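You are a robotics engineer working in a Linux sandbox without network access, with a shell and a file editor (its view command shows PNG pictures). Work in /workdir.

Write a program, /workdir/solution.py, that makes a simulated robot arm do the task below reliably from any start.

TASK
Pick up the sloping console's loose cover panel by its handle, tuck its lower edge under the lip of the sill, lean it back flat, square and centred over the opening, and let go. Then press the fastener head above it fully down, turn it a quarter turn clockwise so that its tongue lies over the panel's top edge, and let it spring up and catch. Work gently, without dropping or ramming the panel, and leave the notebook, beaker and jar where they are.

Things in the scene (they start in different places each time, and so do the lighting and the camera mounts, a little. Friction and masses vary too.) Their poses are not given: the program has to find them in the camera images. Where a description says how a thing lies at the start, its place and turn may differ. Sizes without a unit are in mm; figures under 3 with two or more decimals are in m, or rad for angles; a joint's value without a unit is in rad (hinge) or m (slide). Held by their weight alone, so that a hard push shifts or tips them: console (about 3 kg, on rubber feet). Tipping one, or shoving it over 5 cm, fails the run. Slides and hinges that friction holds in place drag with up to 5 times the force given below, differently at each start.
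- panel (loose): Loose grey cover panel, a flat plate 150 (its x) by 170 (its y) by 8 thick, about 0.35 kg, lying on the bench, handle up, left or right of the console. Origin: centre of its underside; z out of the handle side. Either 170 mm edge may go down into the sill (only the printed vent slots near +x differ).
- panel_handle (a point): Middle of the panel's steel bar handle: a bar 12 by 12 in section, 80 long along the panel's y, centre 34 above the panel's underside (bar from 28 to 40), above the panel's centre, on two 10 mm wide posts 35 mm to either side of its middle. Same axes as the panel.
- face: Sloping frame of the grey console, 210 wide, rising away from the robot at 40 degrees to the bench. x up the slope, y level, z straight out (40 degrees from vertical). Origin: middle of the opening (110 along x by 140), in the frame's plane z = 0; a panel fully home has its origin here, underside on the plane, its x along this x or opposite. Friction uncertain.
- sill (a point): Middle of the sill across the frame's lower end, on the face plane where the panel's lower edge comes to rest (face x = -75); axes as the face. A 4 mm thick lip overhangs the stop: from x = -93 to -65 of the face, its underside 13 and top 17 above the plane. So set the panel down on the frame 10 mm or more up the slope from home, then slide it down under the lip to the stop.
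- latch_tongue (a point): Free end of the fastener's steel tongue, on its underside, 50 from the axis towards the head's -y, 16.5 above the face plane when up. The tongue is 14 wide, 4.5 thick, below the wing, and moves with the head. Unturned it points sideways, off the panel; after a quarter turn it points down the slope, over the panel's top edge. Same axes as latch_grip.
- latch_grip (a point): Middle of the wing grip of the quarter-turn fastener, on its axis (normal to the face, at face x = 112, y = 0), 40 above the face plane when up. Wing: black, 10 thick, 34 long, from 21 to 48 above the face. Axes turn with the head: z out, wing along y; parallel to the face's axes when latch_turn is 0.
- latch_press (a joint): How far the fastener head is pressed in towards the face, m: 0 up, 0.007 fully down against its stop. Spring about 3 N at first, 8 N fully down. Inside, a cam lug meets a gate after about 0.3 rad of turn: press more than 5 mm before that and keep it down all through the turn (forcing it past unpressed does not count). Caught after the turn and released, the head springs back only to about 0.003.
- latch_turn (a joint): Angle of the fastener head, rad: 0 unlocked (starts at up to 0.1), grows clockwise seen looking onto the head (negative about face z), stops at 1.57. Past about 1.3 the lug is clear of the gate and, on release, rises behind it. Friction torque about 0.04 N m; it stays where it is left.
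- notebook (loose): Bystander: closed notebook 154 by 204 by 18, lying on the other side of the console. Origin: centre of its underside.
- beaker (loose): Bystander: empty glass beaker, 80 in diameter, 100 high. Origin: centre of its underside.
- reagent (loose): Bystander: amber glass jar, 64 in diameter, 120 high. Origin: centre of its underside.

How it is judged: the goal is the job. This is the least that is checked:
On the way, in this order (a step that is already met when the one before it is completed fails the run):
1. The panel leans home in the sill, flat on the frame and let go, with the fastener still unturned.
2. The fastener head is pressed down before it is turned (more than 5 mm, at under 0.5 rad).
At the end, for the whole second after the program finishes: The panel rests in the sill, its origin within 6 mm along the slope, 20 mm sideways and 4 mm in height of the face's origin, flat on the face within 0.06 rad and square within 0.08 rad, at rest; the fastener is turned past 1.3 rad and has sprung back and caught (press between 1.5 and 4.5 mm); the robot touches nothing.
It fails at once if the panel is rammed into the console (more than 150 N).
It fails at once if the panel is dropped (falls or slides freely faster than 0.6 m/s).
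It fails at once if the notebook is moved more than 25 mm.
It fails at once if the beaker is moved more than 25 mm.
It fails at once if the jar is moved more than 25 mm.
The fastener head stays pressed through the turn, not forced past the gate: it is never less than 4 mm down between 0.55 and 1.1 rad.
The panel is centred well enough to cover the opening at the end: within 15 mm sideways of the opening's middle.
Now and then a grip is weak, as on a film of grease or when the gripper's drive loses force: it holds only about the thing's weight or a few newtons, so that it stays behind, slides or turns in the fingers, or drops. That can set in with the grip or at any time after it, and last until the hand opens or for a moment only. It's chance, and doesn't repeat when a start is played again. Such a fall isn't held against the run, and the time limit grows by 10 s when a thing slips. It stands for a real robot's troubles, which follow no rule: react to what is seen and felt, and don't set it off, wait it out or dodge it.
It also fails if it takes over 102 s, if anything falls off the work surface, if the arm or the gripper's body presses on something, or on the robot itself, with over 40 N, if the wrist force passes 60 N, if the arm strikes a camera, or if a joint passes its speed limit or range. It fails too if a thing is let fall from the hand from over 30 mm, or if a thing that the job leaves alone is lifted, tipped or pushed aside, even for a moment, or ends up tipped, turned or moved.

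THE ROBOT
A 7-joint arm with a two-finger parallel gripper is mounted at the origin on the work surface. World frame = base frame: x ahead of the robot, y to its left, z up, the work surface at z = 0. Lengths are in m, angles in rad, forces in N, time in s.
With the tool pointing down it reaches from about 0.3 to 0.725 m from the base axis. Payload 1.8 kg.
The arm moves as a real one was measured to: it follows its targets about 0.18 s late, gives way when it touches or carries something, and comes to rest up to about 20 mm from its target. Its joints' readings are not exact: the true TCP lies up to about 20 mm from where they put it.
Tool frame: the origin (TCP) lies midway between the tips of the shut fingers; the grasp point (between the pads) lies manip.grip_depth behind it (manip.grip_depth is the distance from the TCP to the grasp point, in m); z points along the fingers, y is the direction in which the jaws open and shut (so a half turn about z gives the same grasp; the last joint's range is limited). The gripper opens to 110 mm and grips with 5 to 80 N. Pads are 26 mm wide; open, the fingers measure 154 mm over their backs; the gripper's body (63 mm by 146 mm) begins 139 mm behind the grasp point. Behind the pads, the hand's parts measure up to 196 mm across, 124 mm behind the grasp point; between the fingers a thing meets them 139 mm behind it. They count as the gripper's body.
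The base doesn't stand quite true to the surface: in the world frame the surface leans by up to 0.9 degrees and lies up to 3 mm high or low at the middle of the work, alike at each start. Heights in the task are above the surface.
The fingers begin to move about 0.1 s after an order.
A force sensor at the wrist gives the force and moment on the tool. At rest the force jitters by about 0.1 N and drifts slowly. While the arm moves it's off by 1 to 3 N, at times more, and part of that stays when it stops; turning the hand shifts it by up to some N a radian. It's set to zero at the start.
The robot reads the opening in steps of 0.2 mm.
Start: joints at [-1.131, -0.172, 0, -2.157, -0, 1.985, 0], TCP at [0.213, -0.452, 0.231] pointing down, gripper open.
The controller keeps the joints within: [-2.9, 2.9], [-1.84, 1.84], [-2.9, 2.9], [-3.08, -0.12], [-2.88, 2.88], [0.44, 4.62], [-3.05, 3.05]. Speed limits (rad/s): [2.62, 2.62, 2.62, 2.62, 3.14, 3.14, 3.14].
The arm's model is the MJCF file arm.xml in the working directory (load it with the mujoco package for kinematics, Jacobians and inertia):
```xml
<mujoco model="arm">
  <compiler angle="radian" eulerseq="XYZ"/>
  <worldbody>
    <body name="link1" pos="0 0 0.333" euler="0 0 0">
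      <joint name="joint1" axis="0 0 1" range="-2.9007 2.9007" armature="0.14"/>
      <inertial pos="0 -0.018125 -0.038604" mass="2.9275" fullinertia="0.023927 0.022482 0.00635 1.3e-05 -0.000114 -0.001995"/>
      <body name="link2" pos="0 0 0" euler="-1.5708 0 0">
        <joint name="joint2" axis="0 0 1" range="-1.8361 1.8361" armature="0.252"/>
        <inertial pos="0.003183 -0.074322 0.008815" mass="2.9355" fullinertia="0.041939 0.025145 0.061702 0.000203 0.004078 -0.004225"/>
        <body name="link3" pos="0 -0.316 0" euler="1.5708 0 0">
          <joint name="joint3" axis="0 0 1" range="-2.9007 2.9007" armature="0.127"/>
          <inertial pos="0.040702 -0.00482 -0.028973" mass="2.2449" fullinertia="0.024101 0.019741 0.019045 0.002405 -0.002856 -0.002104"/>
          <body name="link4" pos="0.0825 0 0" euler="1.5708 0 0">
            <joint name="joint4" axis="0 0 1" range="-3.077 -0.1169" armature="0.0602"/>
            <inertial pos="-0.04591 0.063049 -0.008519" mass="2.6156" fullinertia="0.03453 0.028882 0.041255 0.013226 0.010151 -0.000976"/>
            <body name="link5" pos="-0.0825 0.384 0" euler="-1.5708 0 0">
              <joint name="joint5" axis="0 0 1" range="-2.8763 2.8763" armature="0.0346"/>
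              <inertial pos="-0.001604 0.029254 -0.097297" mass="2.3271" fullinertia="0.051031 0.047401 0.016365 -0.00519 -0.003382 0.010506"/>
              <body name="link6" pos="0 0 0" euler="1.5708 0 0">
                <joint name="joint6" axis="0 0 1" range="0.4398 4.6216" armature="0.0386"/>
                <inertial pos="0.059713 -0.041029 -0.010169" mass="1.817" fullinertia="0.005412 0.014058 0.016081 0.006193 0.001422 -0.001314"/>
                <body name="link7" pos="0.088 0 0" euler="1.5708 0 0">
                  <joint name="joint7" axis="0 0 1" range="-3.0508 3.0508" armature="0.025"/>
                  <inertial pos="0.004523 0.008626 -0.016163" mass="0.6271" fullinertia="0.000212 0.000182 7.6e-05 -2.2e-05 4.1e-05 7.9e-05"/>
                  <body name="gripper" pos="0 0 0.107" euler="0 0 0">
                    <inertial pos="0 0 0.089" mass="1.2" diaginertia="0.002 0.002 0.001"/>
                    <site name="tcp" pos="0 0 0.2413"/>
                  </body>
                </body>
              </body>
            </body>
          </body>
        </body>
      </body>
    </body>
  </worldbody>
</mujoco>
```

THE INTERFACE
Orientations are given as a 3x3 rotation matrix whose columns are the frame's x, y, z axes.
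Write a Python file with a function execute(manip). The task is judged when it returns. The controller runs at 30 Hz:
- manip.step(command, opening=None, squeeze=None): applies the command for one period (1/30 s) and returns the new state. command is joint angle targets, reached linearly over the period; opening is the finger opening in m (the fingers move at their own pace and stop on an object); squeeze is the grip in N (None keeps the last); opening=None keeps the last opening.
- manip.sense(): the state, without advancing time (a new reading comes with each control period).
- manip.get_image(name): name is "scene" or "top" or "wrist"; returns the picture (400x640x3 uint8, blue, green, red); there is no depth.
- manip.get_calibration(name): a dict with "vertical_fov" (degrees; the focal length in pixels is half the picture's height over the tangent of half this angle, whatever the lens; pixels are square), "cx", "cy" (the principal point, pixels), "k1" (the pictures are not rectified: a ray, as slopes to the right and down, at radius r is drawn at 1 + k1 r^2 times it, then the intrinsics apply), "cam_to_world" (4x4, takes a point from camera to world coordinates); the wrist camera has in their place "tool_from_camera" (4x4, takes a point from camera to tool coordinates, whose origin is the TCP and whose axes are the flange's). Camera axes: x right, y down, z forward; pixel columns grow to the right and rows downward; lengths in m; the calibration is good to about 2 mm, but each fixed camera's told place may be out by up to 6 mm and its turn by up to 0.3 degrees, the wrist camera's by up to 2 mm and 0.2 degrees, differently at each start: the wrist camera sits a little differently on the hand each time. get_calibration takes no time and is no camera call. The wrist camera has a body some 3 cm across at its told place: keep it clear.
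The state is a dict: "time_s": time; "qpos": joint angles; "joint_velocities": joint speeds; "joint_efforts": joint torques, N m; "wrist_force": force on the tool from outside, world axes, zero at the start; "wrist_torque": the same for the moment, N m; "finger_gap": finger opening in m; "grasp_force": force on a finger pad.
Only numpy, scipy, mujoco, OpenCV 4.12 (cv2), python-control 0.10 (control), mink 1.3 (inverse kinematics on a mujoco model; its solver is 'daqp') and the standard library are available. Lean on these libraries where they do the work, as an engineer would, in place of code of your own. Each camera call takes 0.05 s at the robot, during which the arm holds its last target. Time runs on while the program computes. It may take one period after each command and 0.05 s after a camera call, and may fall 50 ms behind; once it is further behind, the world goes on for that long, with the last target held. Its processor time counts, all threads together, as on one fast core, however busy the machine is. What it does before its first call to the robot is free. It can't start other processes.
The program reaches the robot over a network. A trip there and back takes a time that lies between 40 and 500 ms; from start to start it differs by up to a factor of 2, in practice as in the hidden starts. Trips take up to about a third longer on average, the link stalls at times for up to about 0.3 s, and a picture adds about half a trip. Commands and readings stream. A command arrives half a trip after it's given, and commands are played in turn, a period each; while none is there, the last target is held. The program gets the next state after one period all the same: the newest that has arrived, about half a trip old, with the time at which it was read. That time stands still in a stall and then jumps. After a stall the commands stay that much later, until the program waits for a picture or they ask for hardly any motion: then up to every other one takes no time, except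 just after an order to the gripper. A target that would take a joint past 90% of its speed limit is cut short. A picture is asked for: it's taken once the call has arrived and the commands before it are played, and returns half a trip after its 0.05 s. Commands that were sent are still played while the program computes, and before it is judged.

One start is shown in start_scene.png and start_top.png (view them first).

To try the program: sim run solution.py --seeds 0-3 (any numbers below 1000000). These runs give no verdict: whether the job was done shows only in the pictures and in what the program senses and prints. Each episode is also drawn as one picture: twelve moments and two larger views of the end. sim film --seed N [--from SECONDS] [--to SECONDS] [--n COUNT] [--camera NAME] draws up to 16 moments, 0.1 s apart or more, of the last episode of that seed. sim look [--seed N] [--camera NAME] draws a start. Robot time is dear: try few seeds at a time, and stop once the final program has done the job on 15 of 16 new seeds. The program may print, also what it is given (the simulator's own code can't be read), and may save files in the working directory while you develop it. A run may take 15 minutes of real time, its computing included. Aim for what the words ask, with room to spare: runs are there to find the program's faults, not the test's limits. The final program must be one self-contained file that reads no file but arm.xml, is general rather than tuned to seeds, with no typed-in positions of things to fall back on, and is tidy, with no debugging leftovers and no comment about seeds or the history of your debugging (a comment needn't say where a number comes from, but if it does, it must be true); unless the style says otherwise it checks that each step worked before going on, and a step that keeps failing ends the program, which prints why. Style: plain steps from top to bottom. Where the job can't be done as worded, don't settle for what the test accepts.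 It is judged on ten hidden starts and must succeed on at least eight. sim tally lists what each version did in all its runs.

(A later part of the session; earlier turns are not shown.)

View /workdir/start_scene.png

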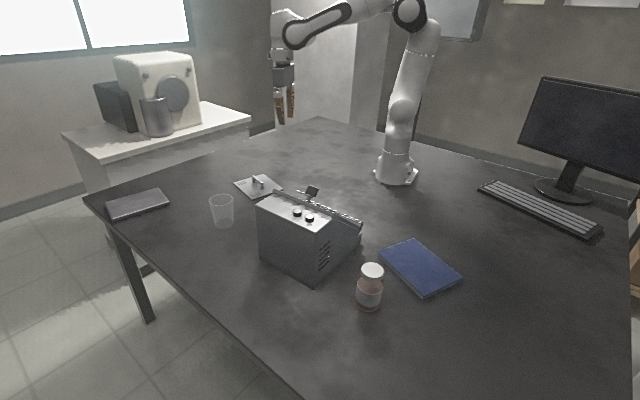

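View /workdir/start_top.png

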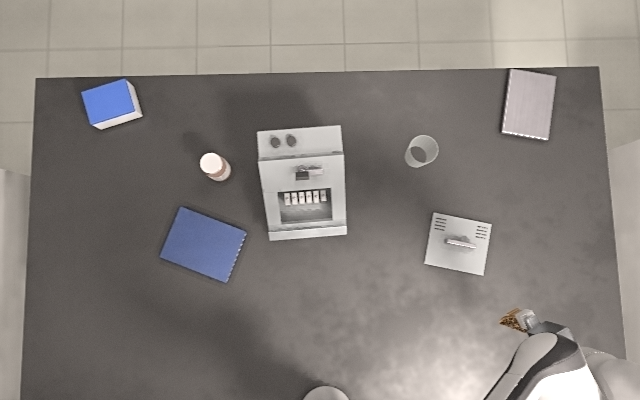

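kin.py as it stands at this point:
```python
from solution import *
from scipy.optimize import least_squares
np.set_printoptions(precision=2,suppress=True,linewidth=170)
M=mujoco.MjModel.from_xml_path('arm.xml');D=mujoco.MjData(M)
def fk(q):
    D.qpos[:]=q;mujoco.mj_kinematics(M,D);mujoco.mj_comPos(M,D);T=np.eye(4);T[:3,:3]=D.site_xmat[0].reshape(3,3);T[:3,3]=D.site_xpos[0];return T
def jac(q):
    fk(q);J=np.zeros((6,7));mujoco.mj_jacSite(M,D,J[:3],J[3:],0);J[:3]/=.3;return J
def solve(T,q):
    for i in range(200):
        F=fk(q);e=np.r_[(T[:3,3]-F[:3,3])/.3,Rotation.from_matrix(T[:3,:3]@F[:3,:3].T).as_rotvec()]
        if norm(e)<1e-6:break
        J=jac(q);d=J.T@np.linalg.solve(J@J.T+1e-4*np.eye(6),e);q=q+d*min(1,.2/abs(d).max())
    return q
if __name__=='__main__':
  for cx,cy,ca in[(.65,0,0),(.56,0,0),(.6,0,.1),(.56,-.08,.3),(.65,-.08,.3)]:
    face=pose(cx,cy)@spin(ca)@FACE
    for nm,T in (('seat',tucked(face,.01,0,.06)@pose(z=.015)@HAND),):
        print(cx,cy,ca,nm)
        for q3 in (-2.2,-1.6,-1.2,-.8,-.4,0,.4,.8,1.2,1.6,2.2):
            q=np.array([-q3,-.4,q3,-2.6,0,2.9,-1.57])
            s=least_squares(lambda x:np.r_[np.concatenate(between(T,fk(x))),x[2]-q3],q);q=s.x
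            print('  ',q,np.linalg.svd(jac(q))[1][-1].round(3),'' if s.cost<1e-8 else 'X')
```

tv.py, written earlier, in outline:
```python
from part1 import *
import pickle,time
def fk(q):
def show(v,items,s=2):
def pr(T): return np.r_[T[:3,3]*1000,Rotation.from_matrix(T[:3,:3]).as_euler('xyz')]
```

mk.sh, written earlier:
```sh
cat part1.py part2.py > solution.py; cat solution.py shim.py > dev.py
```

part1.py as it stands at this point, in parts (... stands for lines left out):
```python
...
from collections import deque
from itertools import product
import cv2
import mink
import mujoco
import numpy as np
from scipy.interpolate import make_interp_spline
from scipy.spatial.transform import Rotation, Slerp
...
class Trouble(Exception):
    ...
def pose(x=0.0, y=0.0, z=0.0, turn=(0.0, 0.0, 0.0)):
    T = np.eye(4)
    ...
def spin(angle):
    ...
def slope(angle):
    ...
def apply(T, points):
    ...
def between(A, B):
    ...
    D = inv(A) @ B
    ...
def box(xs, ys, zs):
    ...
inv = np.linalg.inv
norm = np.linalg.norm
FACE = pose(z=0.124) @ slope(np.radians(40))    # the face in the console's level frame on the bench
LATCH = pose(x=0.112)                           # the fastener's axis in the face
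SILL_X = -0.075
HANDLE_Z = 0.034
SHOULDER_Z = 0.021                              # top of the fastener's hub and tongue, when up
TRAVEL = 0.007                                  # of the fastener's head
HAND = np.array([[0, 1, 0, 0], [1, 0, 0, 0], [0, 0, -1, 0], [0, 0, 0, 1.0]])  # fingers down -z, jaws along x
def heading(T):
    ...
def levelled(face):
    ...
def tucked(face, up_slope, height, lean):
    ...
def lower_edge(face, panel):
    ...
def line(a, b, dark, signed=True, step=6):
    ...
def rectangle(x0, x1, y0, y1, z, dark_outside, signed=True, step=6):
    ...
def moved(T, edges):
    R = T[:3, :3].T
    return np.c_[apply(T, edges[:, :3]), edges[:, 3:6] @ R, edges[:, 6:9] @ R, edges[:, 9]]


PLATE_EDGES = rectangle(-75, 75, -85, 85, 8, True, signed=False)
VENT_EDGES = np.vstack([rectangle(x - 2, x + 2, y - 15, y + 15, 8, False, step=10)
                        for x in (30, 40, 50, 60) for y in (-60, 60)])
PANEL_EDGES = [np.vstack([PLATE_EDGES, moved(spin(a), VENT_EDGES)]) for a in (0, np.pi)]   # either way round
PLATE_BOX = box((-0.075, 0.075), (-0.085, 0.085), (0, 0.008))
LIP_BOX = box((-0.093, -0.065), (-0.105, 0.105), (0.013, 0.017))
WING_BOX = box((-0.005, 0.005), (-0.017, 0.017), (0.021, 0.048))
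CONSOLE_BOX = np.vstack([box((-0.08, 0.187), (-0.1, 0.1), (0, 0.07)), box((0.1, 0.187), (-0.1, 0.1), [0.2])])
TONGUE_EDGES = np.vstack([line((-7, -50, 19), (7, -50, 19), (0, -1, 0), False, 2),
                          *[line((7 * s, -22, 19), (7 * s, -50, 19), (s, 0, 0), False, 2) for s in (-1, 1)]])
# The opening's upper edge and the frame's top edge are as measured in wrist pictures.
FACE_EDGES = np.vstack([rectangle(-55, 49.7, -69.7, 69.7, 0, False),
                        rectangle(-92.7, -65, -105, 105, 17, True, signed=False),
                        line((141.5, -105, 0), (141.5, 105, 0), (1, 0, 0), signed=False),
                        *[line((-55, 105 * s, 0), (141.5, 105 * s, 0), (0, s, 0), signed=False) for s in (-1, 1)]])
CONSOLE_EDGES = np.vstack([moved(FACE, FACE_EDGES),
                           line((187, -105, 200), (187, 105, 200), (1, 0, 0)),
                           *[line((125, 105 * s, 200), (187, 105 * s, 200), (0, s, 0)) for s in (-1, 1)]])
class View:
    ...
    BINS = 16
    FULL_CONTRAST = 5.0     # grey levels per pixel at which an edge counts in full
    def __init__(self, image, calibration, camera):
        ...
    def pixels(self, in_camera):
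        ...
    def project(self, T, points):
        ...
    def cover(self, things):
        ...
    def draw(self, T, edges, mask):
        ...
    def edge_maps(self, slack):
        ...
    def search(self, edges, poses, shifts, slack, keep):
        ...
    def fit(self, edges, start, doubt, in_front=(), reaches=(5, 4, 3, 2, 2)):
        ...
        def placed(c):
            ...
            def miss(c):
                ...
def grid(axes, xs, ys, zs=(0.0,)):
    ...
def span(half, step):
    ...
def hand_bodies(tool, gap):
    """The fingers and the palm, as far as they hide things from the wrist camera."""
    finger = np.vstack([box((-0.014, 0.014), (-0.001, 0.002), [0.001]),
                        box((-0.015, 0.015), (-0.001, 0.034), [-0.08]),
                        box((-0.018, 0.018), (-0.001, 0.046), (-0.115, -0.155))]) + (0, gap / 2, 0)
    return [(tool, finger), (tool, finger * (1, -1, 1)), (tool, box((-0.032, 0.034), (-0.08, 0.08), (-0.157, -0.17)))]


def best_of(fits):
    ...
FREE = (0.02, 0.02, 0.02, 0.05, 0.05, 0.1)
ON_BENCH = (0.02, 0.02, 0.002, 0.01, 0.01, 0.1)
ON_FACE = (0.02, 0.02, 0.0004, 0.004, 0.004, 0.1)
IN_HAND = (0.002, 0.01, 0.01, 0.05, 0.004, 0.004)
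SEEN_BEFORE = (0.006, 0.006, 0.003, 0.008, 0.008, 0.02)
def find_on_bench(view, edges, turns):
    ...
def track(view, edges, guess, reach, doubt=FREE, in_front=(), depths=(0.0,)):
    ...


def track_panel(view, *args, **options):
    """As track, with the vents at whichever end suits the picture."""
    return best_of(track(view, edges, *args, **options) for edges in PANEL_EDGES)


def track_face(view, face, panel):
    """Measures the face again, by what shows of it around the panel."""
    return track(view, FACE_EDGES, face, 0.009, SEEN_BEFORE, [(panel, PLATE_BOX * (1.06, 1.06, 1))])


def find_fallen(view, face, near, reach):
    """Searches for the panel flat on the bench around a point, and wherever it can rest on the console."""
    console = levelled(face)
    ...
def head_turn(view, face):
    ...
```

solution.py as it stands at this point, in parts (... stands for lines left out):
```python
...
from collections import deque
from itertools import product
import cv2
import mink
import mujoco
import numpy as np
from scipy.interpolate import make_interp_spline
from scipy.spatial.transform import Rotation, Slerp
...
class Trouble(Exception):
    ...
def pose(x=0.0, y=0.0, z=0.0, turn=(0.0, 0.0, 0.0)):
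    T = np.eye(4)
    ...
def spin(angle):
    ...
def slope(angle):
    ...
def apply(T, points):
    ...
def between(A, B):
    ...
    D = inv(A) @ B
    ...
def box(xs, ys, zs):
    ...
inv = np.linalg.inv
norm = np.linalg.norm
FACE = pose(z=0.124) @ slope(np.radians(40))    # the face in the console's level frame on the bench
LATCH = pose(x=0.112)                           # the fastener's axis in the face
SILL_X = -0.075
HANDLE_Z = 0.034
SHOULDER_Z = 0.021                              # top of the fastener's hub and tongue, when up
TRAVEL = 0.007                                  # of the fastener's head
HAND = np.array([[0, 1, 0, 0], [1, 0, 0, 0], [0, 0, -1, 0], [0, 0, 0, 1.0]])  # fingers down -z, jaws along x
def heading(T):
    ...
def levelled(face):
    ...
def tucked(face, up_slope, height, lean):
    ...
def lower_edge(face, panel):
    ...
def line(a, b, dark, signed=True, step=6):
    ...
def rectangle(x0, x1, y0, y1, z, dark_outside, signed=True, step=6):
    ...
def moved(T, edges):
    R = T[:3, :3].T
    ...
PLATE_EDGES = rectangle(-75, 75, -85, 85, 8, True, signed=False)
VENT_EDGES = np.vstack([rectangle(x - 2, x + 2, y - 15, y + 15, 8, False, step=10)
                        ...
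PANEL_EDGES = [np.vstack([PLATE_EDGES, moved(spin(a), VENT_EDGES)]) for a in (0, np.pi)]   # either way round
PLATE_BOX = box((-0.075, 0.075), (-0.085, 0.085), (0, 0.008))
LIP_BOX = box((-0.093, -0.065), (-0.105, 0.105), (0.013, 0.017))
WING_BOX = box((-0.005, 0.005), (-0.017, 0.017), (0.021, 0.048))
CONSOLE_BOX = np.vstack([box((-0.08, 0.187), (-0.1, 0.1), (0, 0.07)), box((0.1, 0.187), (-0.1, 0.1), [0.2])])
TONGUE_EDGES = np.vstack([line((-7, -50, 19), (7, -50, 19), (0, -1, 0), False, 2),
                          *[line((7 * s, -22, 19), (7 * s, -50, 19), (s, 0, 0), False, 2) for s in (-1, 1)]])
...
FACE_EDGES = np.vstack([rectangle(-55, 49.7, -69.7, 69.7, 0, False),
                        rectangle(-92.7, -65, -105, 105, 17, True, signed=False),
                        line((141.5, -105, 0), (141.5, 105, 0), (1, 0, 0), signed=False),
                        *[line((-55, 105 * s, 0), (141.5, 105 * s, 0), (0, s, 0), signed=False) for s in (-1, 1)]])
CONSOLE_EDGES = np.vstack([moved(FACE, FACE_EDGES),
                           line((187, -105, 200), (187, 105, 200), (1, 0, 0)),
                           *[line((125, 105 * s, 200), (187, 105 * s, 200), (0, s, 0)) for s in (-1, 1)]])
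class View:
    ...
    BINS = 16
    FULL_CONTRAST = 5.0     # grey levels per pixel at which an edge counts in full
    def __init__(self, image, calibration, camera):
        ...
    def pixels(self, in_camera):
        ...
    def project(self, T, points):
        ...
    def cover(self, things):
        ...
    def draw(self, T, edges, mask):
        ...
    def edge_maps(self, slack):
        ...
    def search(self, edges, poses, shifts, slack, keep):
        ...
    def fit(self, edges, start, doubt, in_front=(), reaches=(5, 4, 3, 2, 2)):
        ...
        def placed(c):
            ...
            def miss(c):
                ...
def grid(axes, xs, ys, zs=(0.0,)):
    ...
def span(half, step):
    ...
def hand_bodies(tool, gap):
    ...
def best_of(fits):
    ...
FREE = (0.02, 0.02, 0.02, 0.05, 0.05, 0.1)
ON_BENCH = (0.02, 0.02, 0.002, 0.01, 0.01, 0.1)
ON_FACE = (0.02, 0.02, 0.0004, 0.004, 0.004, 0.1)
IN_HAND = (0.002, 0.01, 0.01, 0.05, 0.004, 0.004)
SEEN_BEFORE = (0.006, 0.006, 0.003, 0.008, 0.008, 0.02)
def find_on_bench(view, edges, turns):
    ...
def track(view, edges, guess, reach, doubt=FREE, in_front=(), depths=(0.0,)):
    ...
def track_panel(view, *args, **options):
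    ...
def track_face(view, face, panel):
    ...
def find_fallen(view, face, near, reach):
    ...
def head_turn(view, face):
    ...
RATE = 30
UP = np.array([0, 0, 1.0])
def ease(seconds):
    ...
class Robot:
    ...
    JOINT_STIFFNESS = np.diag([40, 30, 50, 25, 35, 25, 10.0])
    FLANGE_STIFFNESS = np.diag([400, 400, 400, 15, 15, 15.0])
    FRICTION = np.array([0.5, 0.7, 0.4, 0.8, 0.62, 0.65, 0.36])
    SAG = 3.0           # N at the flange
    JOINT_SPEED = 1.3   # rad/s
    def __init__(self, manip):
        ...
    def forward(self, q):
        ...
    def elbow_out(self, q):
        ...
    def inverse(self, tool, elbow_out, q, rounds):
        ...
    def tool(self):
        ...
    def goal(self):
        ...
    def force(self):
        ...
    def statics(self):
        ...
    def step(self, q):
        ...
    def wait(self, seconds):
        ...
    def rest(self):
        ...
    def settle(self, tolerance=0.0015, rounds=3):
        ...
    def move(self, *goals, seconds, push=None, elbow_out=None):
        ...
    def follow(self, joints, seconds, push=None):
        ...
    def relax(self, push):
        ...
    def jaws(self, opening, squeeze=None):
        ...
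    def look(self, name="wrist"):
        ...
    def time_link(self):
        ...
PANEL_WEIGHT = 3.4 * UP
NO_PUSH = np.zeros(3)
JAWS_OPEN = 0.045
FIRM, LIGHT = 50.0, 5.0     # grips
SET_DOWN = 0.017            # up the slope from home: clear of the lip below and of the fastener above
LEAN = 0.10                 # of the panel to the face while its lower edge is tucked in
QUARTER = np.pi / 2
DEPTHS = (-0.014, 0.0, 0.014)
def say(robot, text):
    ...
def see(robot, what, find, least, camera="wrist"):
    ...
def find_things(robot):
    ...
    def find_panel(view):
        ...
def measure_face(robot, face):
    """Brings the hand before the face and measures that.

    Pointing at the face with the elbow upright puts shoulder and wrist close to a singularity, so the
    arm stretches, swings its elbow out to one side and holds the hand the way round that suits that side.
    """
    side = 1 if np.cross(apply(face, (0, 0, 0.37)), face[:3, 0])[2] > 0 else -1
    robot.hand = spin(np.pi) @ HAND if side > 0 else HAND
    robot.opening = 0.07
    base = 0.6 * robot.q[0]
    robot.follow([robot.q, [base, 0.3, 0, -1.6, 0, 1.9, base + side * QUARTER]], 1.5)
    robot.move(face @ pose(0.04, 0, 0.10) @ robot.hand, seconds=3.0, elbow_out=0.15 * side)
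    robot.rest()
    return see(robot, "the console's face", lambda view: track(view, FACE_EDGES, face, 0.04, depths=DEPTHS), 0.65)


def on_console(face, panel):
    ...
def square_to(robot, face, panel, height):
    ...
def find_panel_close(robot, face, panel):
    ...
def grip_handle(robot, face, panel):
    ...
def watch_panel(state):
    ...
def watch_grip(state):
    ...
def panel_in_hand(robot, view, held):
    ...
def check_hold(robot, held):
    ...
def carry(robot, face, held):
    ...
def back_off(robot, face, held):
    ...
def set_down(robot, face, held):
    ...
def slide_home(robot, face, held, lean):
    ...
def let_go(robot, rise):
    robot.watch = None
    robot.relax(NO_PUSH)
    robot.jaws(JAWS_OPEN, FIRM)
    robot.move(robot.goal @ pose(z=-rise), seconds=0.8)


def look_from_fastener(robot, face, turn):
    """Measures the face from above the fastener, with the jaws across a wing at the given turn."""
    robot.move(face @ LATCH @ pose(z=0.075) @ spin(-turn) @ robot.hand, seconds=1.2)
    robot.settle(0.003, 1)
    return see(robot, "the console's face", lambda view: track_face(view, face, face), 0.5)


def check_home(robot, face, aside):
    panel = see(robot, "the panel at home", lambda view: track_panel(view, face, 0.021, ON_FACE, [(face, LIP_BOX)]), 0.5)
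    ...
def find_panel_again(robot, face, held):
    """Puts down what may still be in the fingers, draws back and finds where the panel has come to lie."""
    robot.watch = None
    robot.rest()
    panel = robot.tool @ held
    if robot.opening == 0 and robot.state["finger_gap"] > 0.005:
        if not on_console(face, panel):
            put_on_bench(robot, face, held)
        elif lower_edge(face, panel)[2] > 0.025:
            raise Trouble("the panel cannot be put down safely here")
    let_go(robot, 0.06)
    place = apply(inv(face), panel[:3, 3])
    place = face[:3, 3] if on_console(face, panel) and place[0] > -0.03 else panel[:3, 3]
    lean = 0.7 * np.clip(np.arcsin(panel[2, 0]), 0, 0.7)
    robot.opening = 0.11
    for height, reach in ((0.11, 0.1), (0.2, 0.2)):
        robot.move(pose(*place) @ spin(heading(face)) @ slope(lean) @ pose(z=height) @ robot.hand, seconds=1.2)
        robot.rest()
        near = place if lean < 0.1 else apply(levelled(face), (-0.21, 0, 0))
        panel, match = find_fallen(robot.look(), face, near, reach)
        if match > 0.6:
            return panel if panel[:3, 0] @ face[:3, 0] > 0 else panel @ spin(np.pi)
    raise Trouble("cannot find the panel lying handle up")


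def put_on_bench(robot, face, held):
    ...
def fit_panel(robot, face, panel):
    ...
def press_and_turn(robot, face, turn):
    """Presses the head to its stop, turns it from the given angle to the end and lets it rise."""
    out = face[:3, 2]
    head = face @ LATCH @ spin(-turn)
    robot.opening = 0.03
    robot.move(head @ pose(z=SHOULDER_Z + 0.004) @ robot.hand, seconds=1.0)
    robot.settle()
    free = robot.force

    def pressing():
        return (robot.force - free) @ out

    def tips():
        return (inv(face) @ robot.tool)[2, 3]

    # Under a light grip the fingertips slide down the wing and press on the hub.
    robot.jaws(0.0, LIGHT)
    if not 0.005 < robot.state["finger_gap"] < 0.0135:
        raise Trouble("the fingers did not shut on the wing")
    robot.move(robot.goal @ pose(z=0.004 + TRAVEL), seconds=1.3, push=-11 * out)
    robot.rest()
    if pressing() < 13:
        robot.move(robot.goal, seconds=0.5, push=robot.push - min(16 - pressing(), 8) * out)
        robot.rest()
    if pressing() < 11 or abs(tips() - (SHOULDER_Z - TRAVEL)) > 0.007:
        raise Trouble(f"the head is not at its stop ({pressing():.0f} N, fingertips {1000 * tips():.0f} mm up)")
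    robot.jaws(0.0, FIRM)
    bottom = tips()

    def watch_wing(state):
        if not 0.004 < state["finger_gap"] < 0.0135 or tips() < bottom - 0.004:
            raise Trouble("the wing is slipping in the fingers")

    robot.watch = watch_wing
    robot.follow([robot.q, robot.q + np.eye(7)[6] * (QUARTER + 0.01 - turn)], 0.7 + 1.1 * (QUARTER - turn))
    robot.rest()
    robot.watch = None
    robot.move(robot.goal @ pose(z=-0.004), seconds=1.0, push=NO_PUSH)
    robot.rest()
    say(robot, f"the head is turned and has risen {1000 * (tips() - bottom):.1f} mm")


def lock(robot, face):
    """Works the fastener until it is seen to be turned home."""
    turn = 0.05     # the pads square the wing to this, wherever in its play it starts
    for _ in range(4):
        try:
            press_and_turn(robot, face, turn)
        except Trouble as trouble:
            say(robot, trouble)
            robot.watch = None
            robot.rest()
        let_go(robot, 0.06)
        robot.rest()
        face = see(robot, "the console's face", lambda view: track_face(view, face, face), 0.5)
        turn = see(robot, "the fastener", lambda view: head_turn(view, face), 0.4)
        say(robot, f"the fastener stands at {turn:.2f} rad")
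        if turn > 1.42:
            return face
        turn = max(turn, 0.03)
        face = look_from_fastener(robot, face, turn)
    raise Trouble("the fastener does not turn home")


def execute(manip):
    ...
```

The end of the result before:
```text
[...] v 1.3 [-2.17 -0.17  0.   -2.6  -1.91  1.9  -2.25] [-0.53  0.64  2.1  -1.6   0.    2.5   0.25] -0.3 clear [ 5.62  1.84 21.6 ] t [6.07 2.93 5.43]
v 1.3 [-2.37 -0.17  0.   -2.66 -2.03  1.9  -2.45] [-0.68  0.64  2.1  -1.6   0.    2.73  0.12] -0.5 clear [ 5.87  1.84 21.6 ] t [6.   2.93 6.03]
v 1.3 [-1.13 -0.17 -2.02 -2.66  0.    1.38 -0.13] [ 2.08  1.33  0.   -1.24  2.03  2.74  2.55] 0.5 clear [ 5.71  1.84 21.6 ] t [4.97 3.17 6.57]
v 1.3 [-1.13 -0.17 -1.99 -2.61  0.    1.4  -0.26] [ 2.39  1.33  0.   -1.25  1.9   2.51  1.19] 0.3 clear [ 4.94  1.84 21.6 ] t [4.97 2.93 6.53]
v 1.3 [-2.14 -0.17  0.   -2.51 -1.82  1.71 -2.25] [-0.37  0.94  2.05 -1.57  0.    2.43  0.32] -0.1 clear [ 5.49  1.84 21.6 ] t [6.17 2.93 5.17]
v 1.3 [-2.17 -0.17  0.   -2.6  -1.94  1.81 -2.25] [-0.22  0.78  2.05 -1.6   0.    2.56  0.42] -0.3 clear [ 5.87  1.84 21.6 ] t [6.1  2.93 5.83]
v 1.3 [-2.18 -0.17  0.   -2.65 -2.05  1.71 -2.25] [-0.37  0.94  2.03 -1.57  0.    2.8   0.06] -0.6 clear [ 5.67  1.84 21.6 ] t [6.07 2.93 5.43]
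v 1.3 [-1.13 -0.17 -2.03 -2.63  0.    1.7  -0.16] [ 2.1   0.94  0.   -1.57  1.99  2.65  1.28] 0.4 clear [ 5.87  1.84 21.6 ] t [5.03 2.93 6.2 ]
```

```bash
cd /workdir; time sim run dev.py --seeds 2-5
```

```text
seed 2: ran (49.83 s, 1.57 s of it while the program computed)
  peaks (forces smoothed over 0.04 s; joint_speed as a share of its limit): {'wrist_N': 24.11, 'joint_speed': 0.49}
  printed:
           find_on_bench 0.95
           find_on_bench 1.0
           track_panel 1.0
           track_panel 1.0
     15.8 s  holding the panel
           track_panel 1.0
       hold [ 0.0003  0.0014 -0.0003] [ 0.0091  0.0005 -0.0006]
           track_panel 1.0
       hold [ 0.0001 -0.     -0.0001] [0.0004 0.0003 0.0009]
           track_panel 0.94
           track_face 0.87 [-0.0054  0.0018  0.0005] [0.0016 0.0011 0.004 ]
       down [ 0.0164  0.0006 -0.0012] [-3.176   0.0277 -0.2252]
       flat [ 0.001   0.0007 -0.001 ] [1.5574 0.8412 2.9687]
           track_face 0.91 [ 0.0055 -0.0032 -0.0009] [-0.0025  0.0075 -0.0024]
           track_panel 1.0
     35.4 s  the panel is home: -0.7 mm up the slope, 1.4 mm sideways, turned -0.002 rad
     45.0 s  the head is turned and has risen 4.0 mm
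           track_face 0.71 [-0.0005  0.0018 -0.0002] [-0.0009  0.0009 -0.005 ]
           head_turn 0.55
     47.7 s  the fastener stands at 1.54 rad
           track_panel 0.16
           track_panel 0.16
           track_panel 0.18
     48.4 s  giving up: cannot make out the panel at home (match 0.18)
    LOG d/r10774.pkl
seed 3: ran (48.35 s, 2.11 s of it while the program computed)
  peaks (forces smoothed over 0.04 s; joint_speed as a share of its limit): {'wrist_N': 23.85, 'joint_speed': 0.5}
  printed:
           find_on_bench 0.91
           find_on_bench 1.0
           track_panel 1.0
           track_panel 1.0
     15.6 s  holding the panel
           track_panel 0.98
       hold [ 0.0005  0.0013 -0.0001] [-0.0039  0.0001  0.0025]
           track_panel 1.0
       hold [0.0001 0.     0.0006] [ 0.0025 -0.001   0.0002]
           track_panel 0.93
           track_face 0.97 [-0.0024  0.0015  0.0004] [-0.0047 -0.0014  0.0024]
       down [ 0.0165 -0.0014 -0.0021] [-2.0512 -0.4541 -0.7931]
       flat [ 0.0001 -0.0003 -0.0014] [ 1.8042 -0.3862  7.0371]
           track_face 0.98 [ 0.0022 -0.0032 -0.0009] [ 0.0025 -0.0176 -0.0038]
           track_panel 0.93
     34.9 s  the panel is home: -0.3 mm up the slope, -0.4 mm sideways, turned -0.003 rad
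     43.7 s  the head is turned and has risen 3.1 mm
           track_face 0.88 [ 0.0001 -0.0014  0.0005] [ 0.0008 -0.0058  0.0044]
           head_turn 0.62
     46.6 s  the fastener stands at 1.57 rad
           track_panel 0.97
     46.9 s  the panel is home: 0.2 mm up the slope, -0.3 mm sideways, turned -0.003 rad
     46.9 s  done
    LOG d/r14234.pkl
seed 4: ran (49.72 s, 1.83 s of it while the program computed)
  peaks (forces smoothed over 0.04 s; joint_speed as a share of its limit): {'wrist_N': 20.14, 'joint_speed': 0.49}
  printed:
           find_on_bench 0.93
           find_on_bench 1.0
           track_panel 1.0
           track_panel 1.0
     16.4 s  holding the panel
           track_panel 1.0
       hold [ 0.0002  0.0018 -0.0001] [0.0088 0.0006 0.0028]
           track_panel 1.0
       hold [ 0.0001 -0.0002  0.0001] [-0.0001  0.0008  0.0006]
           track_panel 0.88
           track_face 0.92 [-0.0036  0.0012  0.0004] [ 0.0051 -0.0017  0.0014]
       down [ 0.016   0.0007 -0.0015] [-1.8771  0.484  -0.2972]
       flat [ 0.0006 -0.001  -0.001 ] [2.7546 0.8135 3.2888]
           track_face 0.94 [ 0.0035 -0.0034 -0.0026] [-0.0026 -0.0041 -0.0028]
           track_panel 1.0
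     35.7 s  the panel is home: -0.2 mm up the slope, -0.2 mm sideways, turned 0.002 rad
     44.5 s  the head is turned and has risen 2.8 mm
           track_face 0.66 [0.0012 0.001  0.0001] [-0.001   0.0001 -0.0046]
           head_turn 0.66
     47.5 s  the fastener stands at 1.54 rad
           track_panel 0.0
           track_panel 0.0
           track_panel 0.0
     48.3 s  giving up: cannot make out the panel at home (match 0.00)
    LOG d/r51583.pkl
seed 5: ran (76.6 s, 2.51 s of it while the program computed)
  peaks (forces smoothed over 0.04 s; joint_speed as a share of its limit): {'wrist_N': 9.86, 'joint_speed': 0.49}
  printed:
           find_on_bench 0.87
           find_on_bench 1.0
           track_panel 1.0
           track_panel 0.98
     15.8 s  holding the panel
           track_panel 1.0
       hold [ 0.0012 -0.0003  0.0004] [ 0.0035  0.0004 -0.0006]
           track_panel 1.0
       hold [-0.0001  0.0003 -0.    ] [ 0.0011 -0.     -0.0003]
           track_panel 0.95
           track_face 0.84 [-0.0043  0.0014  0.0003] [0.0043 0.     0.0018]
       down [ 0.0166  0.0008 -0.0013] [-3.2146 -0.9322 -0.2286]
       flat [ 0.0018  0.0001 -0.0006] [ 1.5659 -0.1111  3.1956]
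           track_face 0.87 [ 0.0041 -0.0037  0.0038] [-0.0069  0.0015 -0.0024]
           track_panel 0.88
     35.8 s  the panel is home: 0.8 mm up the slope, 1.2 mm sideways, turned -0.001 rad
     40.5 s  the head is not at its stop (9 N, fingertips 10 mm up)
           track_face 0.87 [ 0.0004 -0.0002 -0.0007] [-0.0047  0.001   0.0003]
           head_turn 0.66
     43.7 s  the fastener stands at 0.02 rad
           track_face 0.87 [-0.      0.      0.0002] [-0.0013  0.0013 -0.0004]
     50.4 s  the head is not at its stop (9 N, fingertips 11 mm up)
           track_face 0.85 [-0.0007 -0.0005  0.004 ] [0.0052 0.     0.0012]
           head_turn 0.67
     53.5 s  the fastener stands at 0.01 rad
           track_face 0.85 [-0.0001 -0.0001  0.0015] [ 0.0018 -0.0016 -0.0007]
     60.2 s  the head is not at its stop (10 N, fingertips 11 mm up)
           track_face 0.86 [-0.0002 -0.0001  0.    ] [ 0.0011 -0.0015  0.0003]
           head_turn 0.63
     63.4 s  the fastener stands at 0.02 rad
           track_face 0.84 [-0.0001 -0.      0.0007] [ 0.0002 -0.0011 -0.    ]
     70.0 s  the head is not at its stop (10 N, fingertips 11 mm up)
           track_face 0.86 [-0.0001 -0.     -0.0002] [-0.0011 -0.0023 -0.0002]
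           head_turn 0.65
     73.3 s  the fastener stands at 0.01 rad
           track_face 0.85 [-0.0002  0.      0.0006] [-0.0004 -0.0007 -0.0004]
     75.2 s  giving up: the fastener does not turn home
    LOG d/r83330.pkl
seed 2 drawn, picture: /workdir/pics/film_8_2.png
seed 3 drawn, picture: /workdir/pics/film_8_3.png
seed 4 drawn, picture: /workdir/pics/film_8_4.png
seed 5 drawn, picture: /workdir/pics/film_8_5.png
4 run

real	1m50.567s
user	0m0.045s
sys	0m0.010s
```

```bash
cd /workdir; cat > lat.py <<'E'
import sys,pickle
from kin import *
import matplotlib;matplotlib.use('Agg');import matplotlib.pyplot as P
fs=sys.argv[1:];fig,ax=P.subplots(3,len(fs),figsize=(4.5*len(fs),11),squeeze=False)
for k,f in enumerate(fs):
    log,ims=pickle.load(open(f'd/r{f}.pkl','rb'))
    o=np.array([x[1] or 0 for x in log]);i0=np.argmax(o==.03);i0+=np.argmax(o[i0:]==0);i1=i0+np.argmax(o[i0:]>0)
    L=log[i0-5:i1+10];t=np.array([s['time_s'] for c,o,s in L]);T=np.array([fk(s['qpos']) for c,o,s in L]);F=np.array([s['wrist_force'] for c,o,s in L]);F=(F-F[:5].mean(0))@T[0,:3,:3]
    z=(T[:,:3,3]-T[0,:3,3])@T[0,:3,:3]*1000
    ax[0,k].plot(z[:,2],-F[:,2],'.-');ax[0,k].grid();ax[0,k].set_title(f)
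    ax[1,k].plot(t,z,t,-F,'--');ax[1,k].grid()
    ax[2,k].plot(t,[min(s['finger_gap']*1000,20) for c,o,s in L],t,[s['grasp_force']/5 for c,o,s in L],t,[-20*s['wrist_torque']@T[0,:3,2] for c,o,s in L]);ax[2,k].grid()
P.tight_layout();P.savefig('pl.png',dpi=90)
E
python3 lat.py 10774 14234 51583 83330; python3 - <<'E'
import pickle,cv2,numpy as np
I=[]
for f,k in ((10774,-1),(14234,-1),(51583,-1),(83330,11)):
    I.append(pickle.load(open(f'd/r{f}.pkl','rb'))[1][k][1])
cv2.imwrite('m.png',np.vstack([np.hstack(I[:2]),np.hstack(I[2:])]))
E
```

View /workdir/pl.png

View /workdir/m.png

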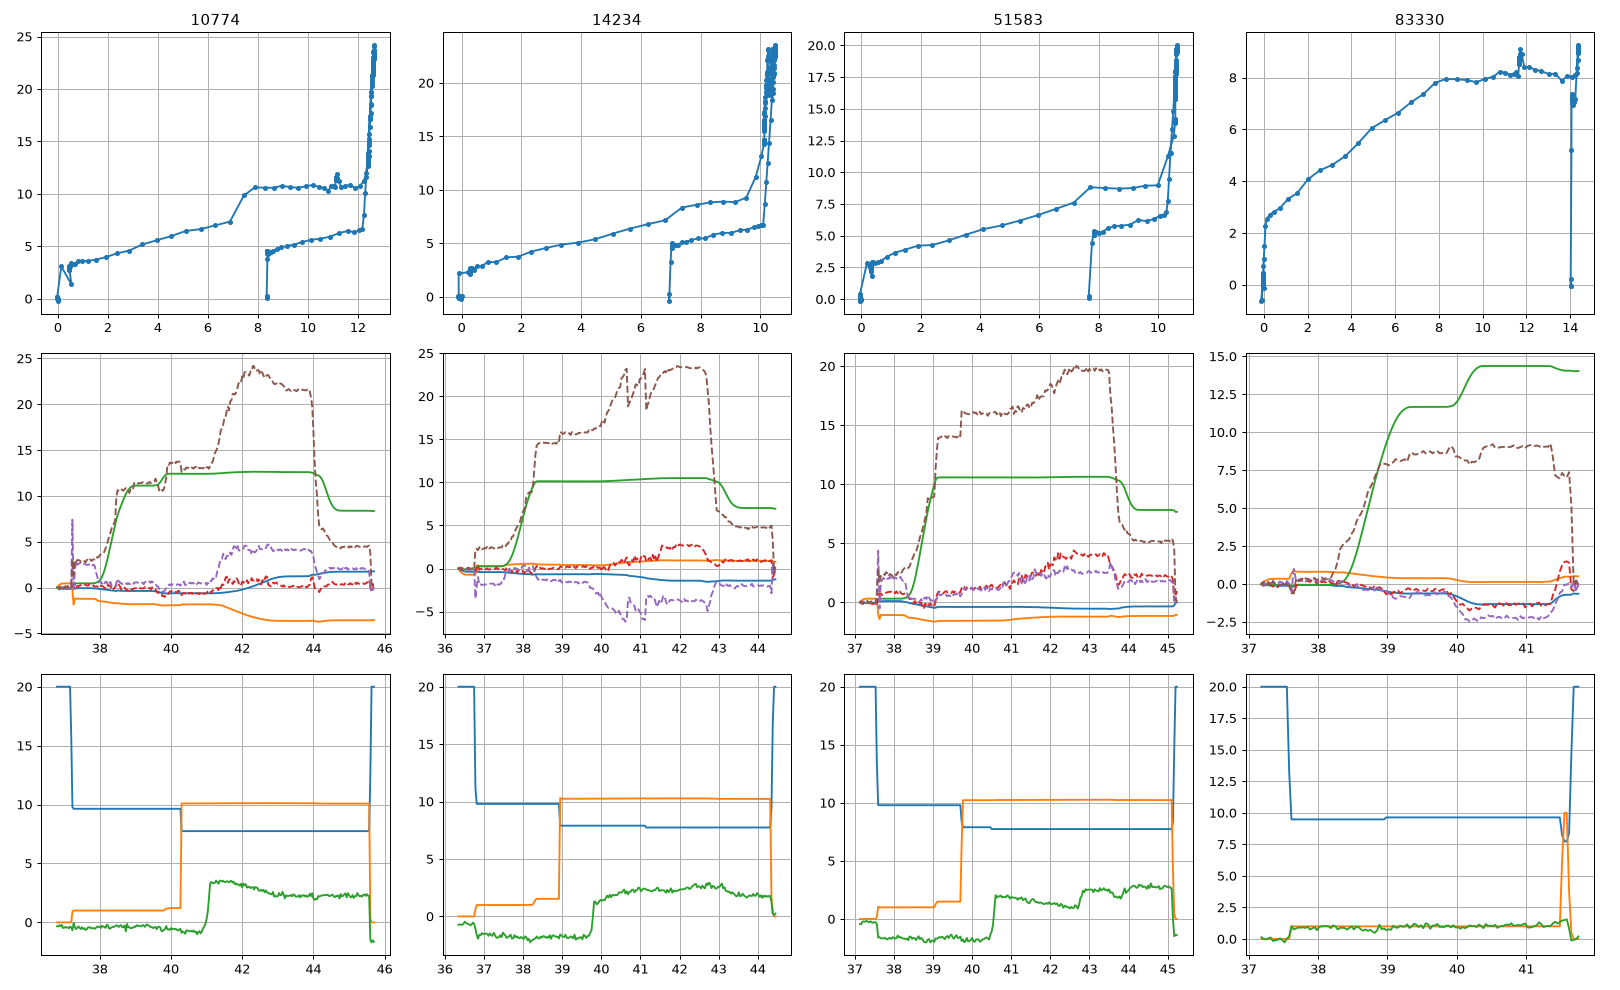

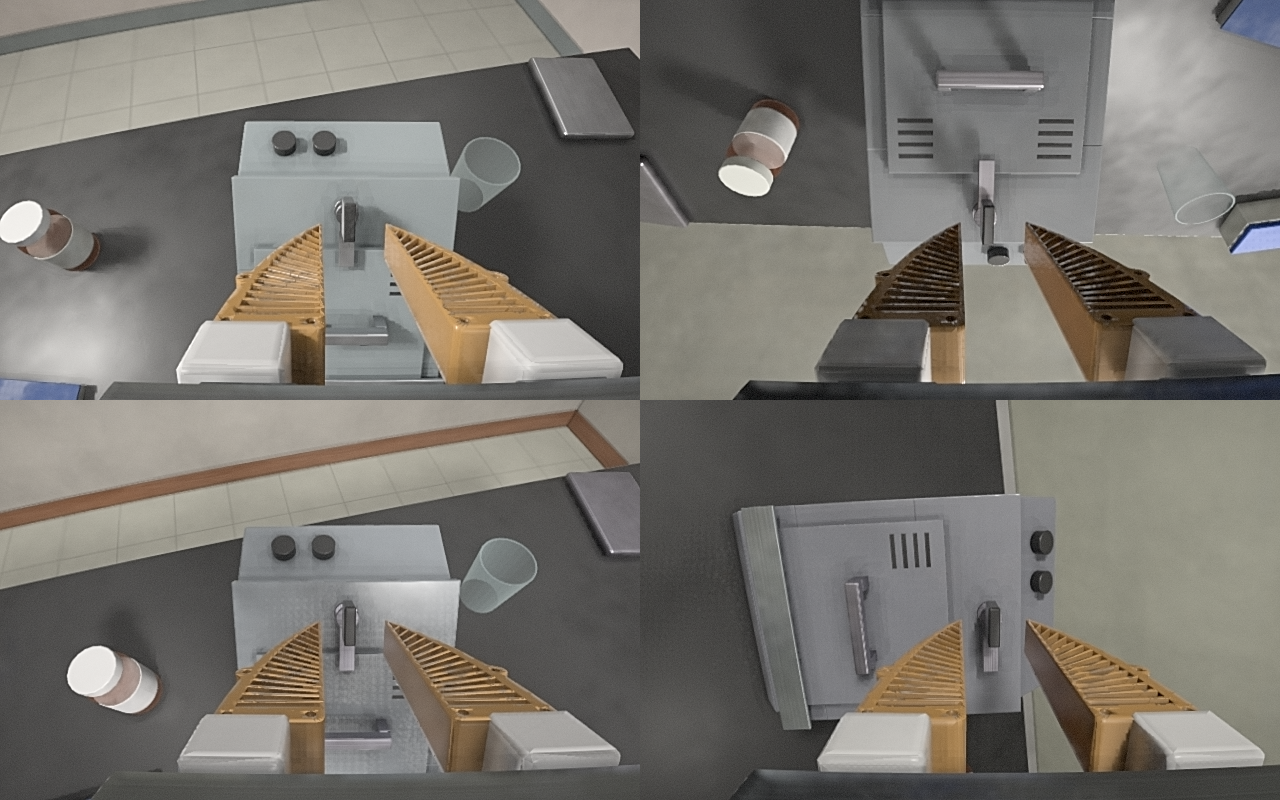

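```bash
cd /workdir; cat > fb.py <<'E'
import pickle,sys
from solution import *
from tv import fk,show,pr
def wv(i):
    n,im,cal,s=i;tool=fk(s['qpos']);v=View(im,cal,tool@cal['tool_from_camera']);v.hidden=v.cover(hand_bodies(tool,s['finger_gap']));return v
if __name__=='__main__':
  out=[]
  for f in (83330,51583,10774,14234):
    log,ims=pickle.load(open(f'd/r{f}.pkl','rb'));v=View(ims[3][1],ims[3][2],ims[3][2]['cam_to_world'])
    face=find_on_bench(v,CONSOLE_EDGES,span(.8,.08))[0]@FACE;face,m=track(wv(ims[5]),FACE_EDGES,face,.04,depths=DEPTHS);print(f,pr(face),m)
    v=wv(ims[11]);T,m=track_face(v,face,face);print(between(face,T),m)
    v.hidden=v.cover([(face,PLATE_BOX*(1.06,1.06,1))]);out.append(show(v,[(T,FACE_EDGES)],3)[200:1050,250:1850])
  cv2.imwrite('m.png',np.vstack([np.hstack(out[:2]),np.hstack(out[2:])]))
E
python3 fb.py
```

View /workdir/m.png

```text
83330 [637.068    2.4859 130.2176  -0.0172  -0.7383  -0.1008] 0.8752438879716272
(array([-0.0002, -0.0022,  0.004 ]), array([-0.0049,  0.0021, -0.0009])) 0.8649874171950606
51583 [620.527    4.1582 129.9523  -0.0169  -0.731   -0.2154] 0.8797550065481589
(array([-0.0001, -0.0022, -0.0022]), array([-0.0001, -0.0044, -0.0008])) 0.9567069409894768
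10774 [563.7936 -62.1816 130.2611  -0.0093  -0.7407  -0.2118] 0.8759414645426845
(array([ 0.0001, -0.0014, -0.0004]), array([-0.0012,  0.0085,  0.0016])) 0.9089272036864454
14234 [548.2359 -18.4831 130.0865  -0.0288  -0.689    0.0687] 0.9206840962020124
(array([-0.0002, -0.0016, -0.0005]), array([-0.0009, -0.0174, -0.0019])) 0.9810033616911126
```

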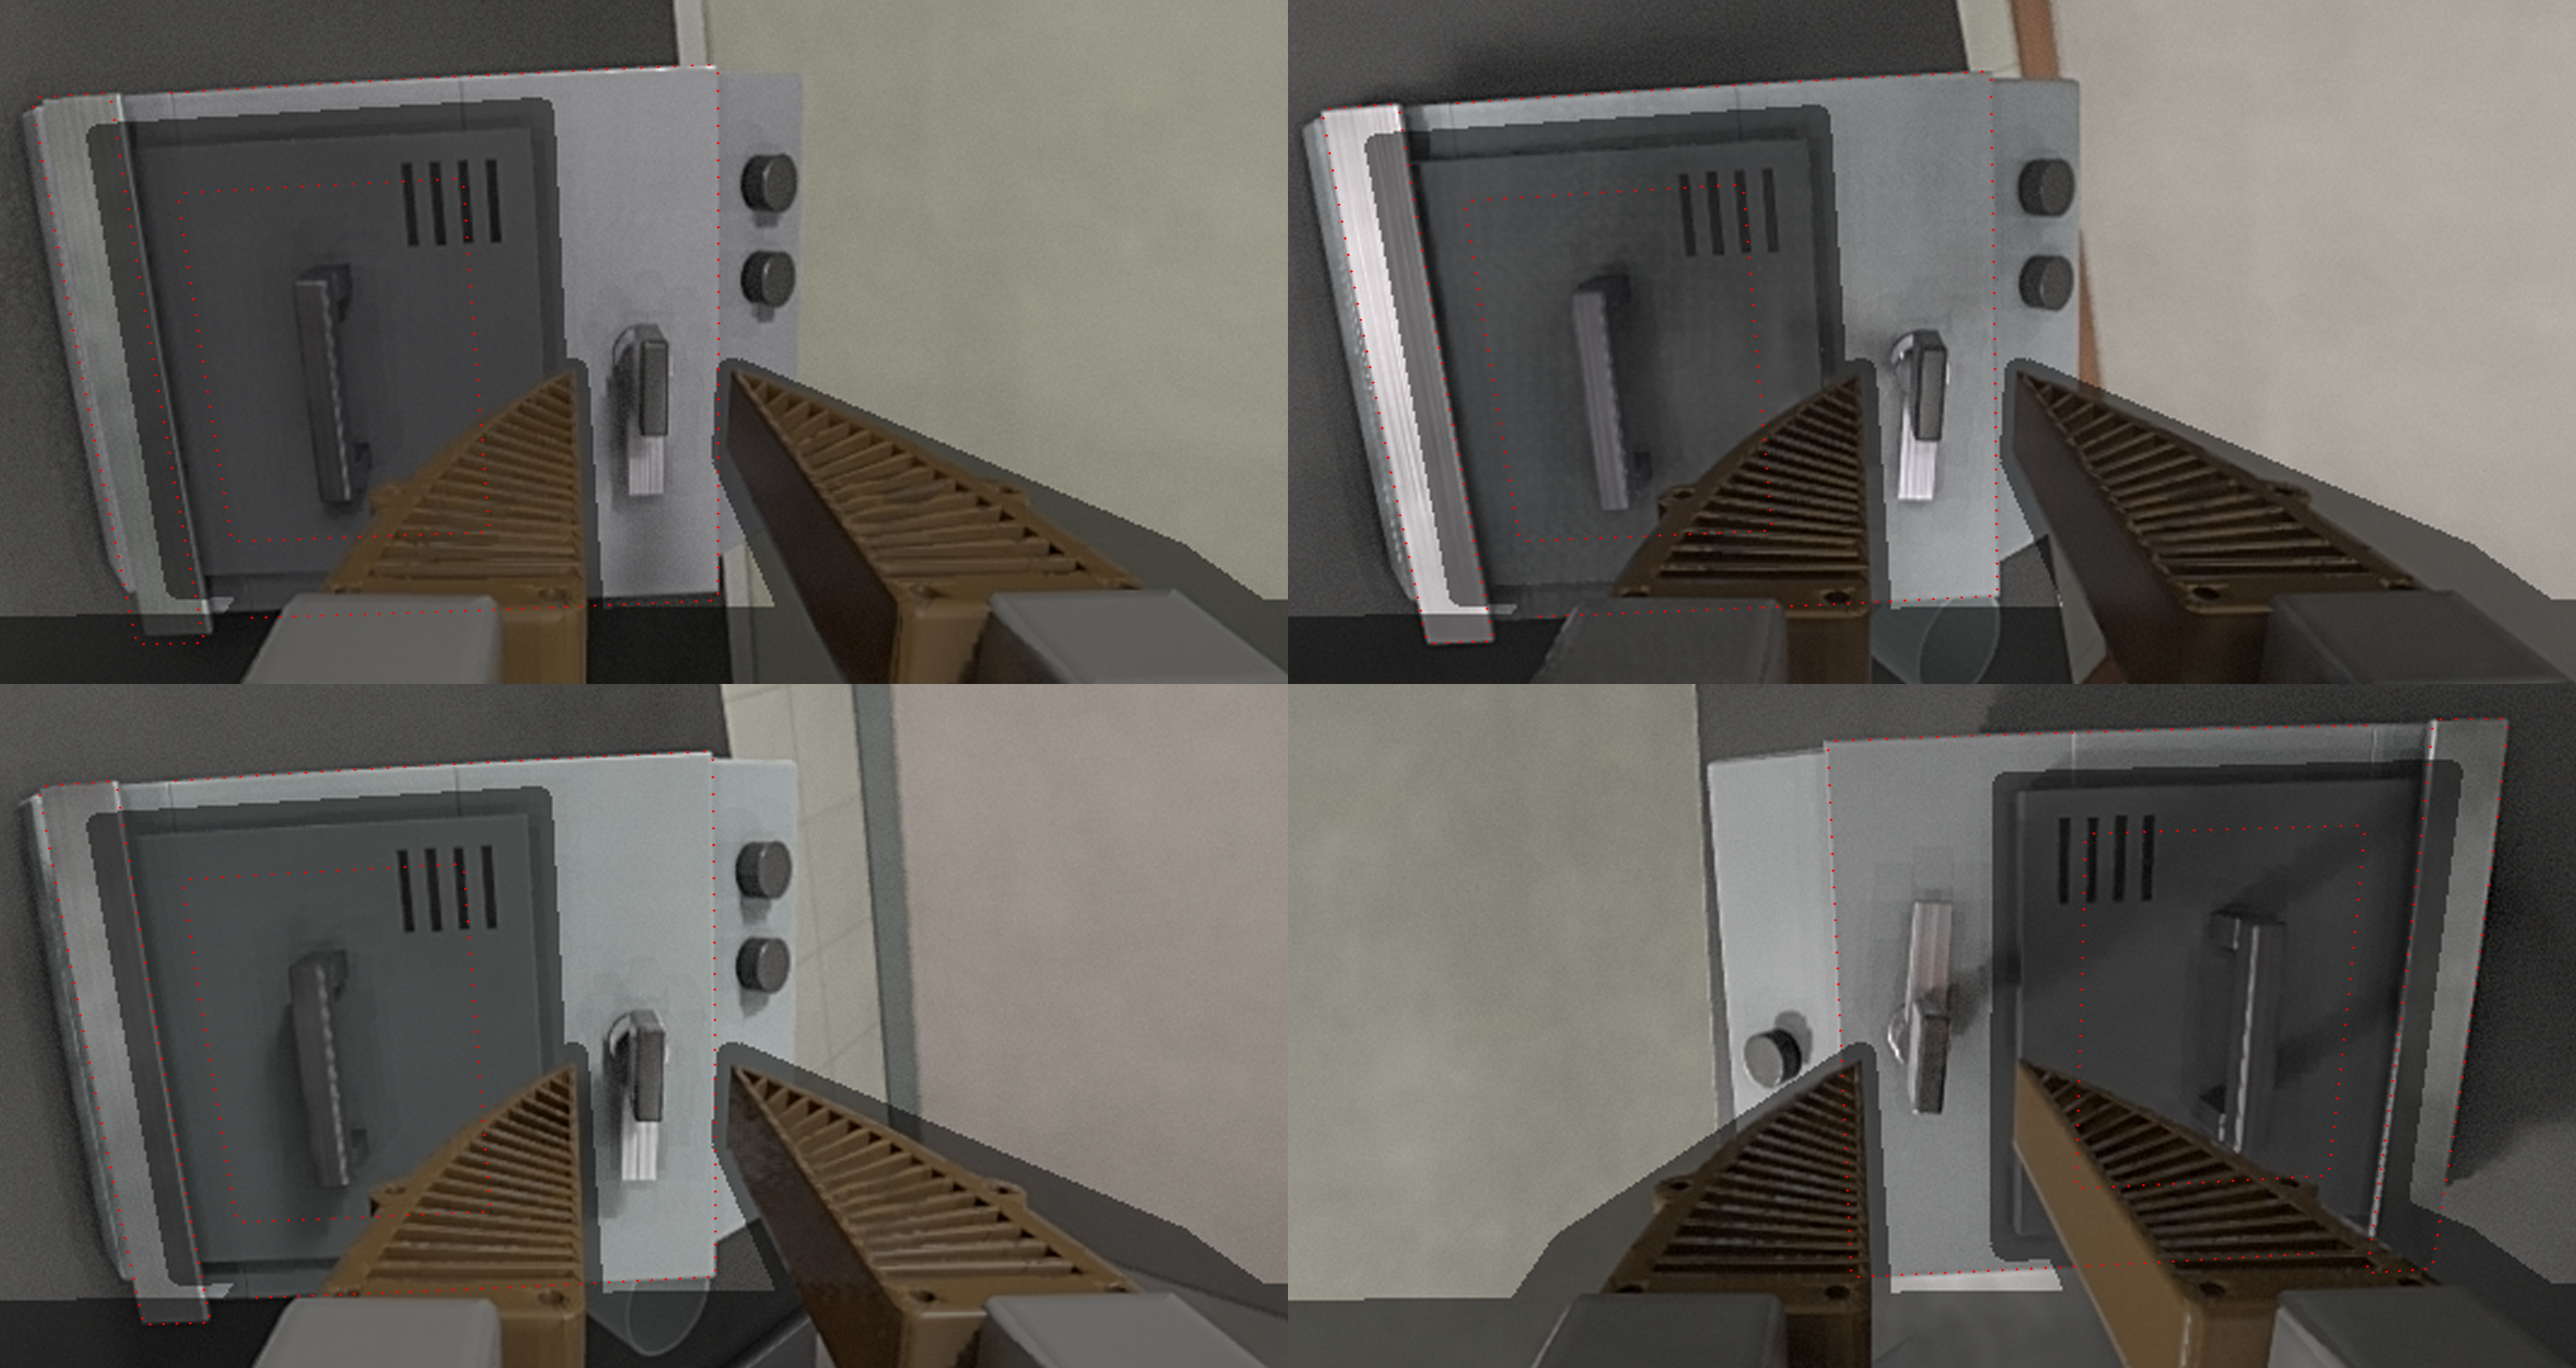

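```bash
cd /workdir; python3 - <<'E'
s=open('part1.py').read()
def rep(a,b):
    global s
    assert a in s,a
    s=s.replace(a,b)
rep("box((-0.032, 0.034), (-0.08, 0.08), (-0.157, -0.17))","box((-0.033, 0.033), (-0.08, 0.08), (-0.168, -0.18))")
rep("box((-0.018, 0.018), (-0.001, 0.046), (-0.115, -0.155))","box((-0.018, 0.018), (-0.001, 0.04), (-0.115, -0.17))")
rep('''def track_face(view, face, panel):
    """Measures the face again, by what shows of it around the panel."""
    return track(view, FACE_EDGES, face, 0.009, SEEN_BEFORE, [(panel, PLATE_BOX * (1.06, 1.06, 1))])''','''def track_face(view, face, panel=None):
    """Measures the face again, by what shows of it around a panel that is held over it, or else at home."""
    cover = (face, box((-0.056, 0.08), (-0.09, 0.09), (0, 0.008))) if panel is None else (panel, PLATE_BOX * 1.06)
    return track(view, FACE_EDGES, face, 0.009, SEEN_BEFORE, [cover])''')
rep("(s, 0), signed=False) for s in (-1, 1)]])" if 0 else "(0, s, 0), signed=False) for s in (-1, 1)]])","(0, s, 0), signed=False, step=4) for s in (-1, 1)]])")
open('part1.py','w').write(s)
s=open('part2.py').read()
s=s.replace("track_face(view, face, face)","track_face(view, face)")
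rep('''push=-11 * out)
    robot.rest()
    if pressing() < 13:
        robot.move(robot.goal, seconds=0.5, push=robot.push - min(16 - pressing(), 8) * out)
        robot.rest()
    if pressing() < 11 or abs(tips() - (SHOULDER_Z - TRAVEL)) > 0.007:
''','''push=-11 * out)
    robot.rest()
    for _ in range(5):
        if pressing() > 13 or tips() < 0.006:
            break
        robot.move(robot.goal @ pose(z=0.002), seconds=0.4, push=robot.push - 1.5 * out)
        robot.rest()
    if pressing() < 11 or abs(tips() - (SHOULDER_Z - TRAVEL)) > 0.008:
''')
rep('''        let_go(robot, 0.06)
        robot.rest()
        face = see(robot, "the console's face", lambda view: track_face(view, face), 0.5)
''','''        let_go(robot, 0.06)
        robot.opening = 0.07
        robot.move(face @ OVERVIEW @ robot.hand, seconds=1.5)
        robot.rest()
        face = see(robot, "the console's face", lambda view: track_face(view, face), 0.5)
''')
rep("face @ pose(0.04, 0, 0.10) @ robot.hand","face @ OVERVIEW @ robot.hand")
rep("QUARTER = ","OVERVIEW = pose(0.05, -0.0, 0.10)   # in the face: from here the hand sees all of it\nQUARTER = ")
s=s.replace("-0.0, ","0, ")
rep("    robot.jaws(JAWS_OPEN, FIRM)","    robot.jaws(JAWS_OPEN)")
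rep('''def look_from_fastener(robot, face, turn):
    """Measures the face from above the fastener, with the jaws across a wing at the given turn."""
''','''def look_from_fastener(robot, face, turn):
    """Measures the face from above the fastener, with the jaws across a wing at the given turn."""
    robot.opening = 0.07
''')
open('part2.py','w').write(s)
E
sh mk.sh; sed -i 's/track_face(v,face,face)/track_face(v,face)/; s/v.hidden=v.cover(\[(face.*1))\]);//' fb.py; python3 fb.py
```

```text
83330 [637.0246   2.4902 130.3326  -0.0179  -0.7369  -0.1004] 0.8879041006126821
(array([ 0.0008, -0.0019, -0.0012]), array([-0.0001,  0.0019, -0.0005])) 0.9236442361040371
51583 [620.5482   4.1353 129.9202  -0.0168  -0.7304  -0.2155] 0.8901679210798769
(array([ 0.0001, -0.0022, -0.0021]), array([-0.0009, -0.0029, -0.0002])) 0.965465664478872
10774 [563.7762 -62.1858 130.3773  -0.0123  -0.7375  -0.2112] 0.8827374420057169
(array([ 0.    , -0.0013, -0.0006]), array([0.0004, 0.0069, 0.0005])) 0.9415586184041366
14234 [548.2121 -18.4924 130.0523  -0.0305  -0.6916   0.0691] 0.9239831490545247
(array([-0.    , -0.0017, -0.0005]), array([ 0.0002, -0.0167, -0.0014])) 0.963334704601281
```

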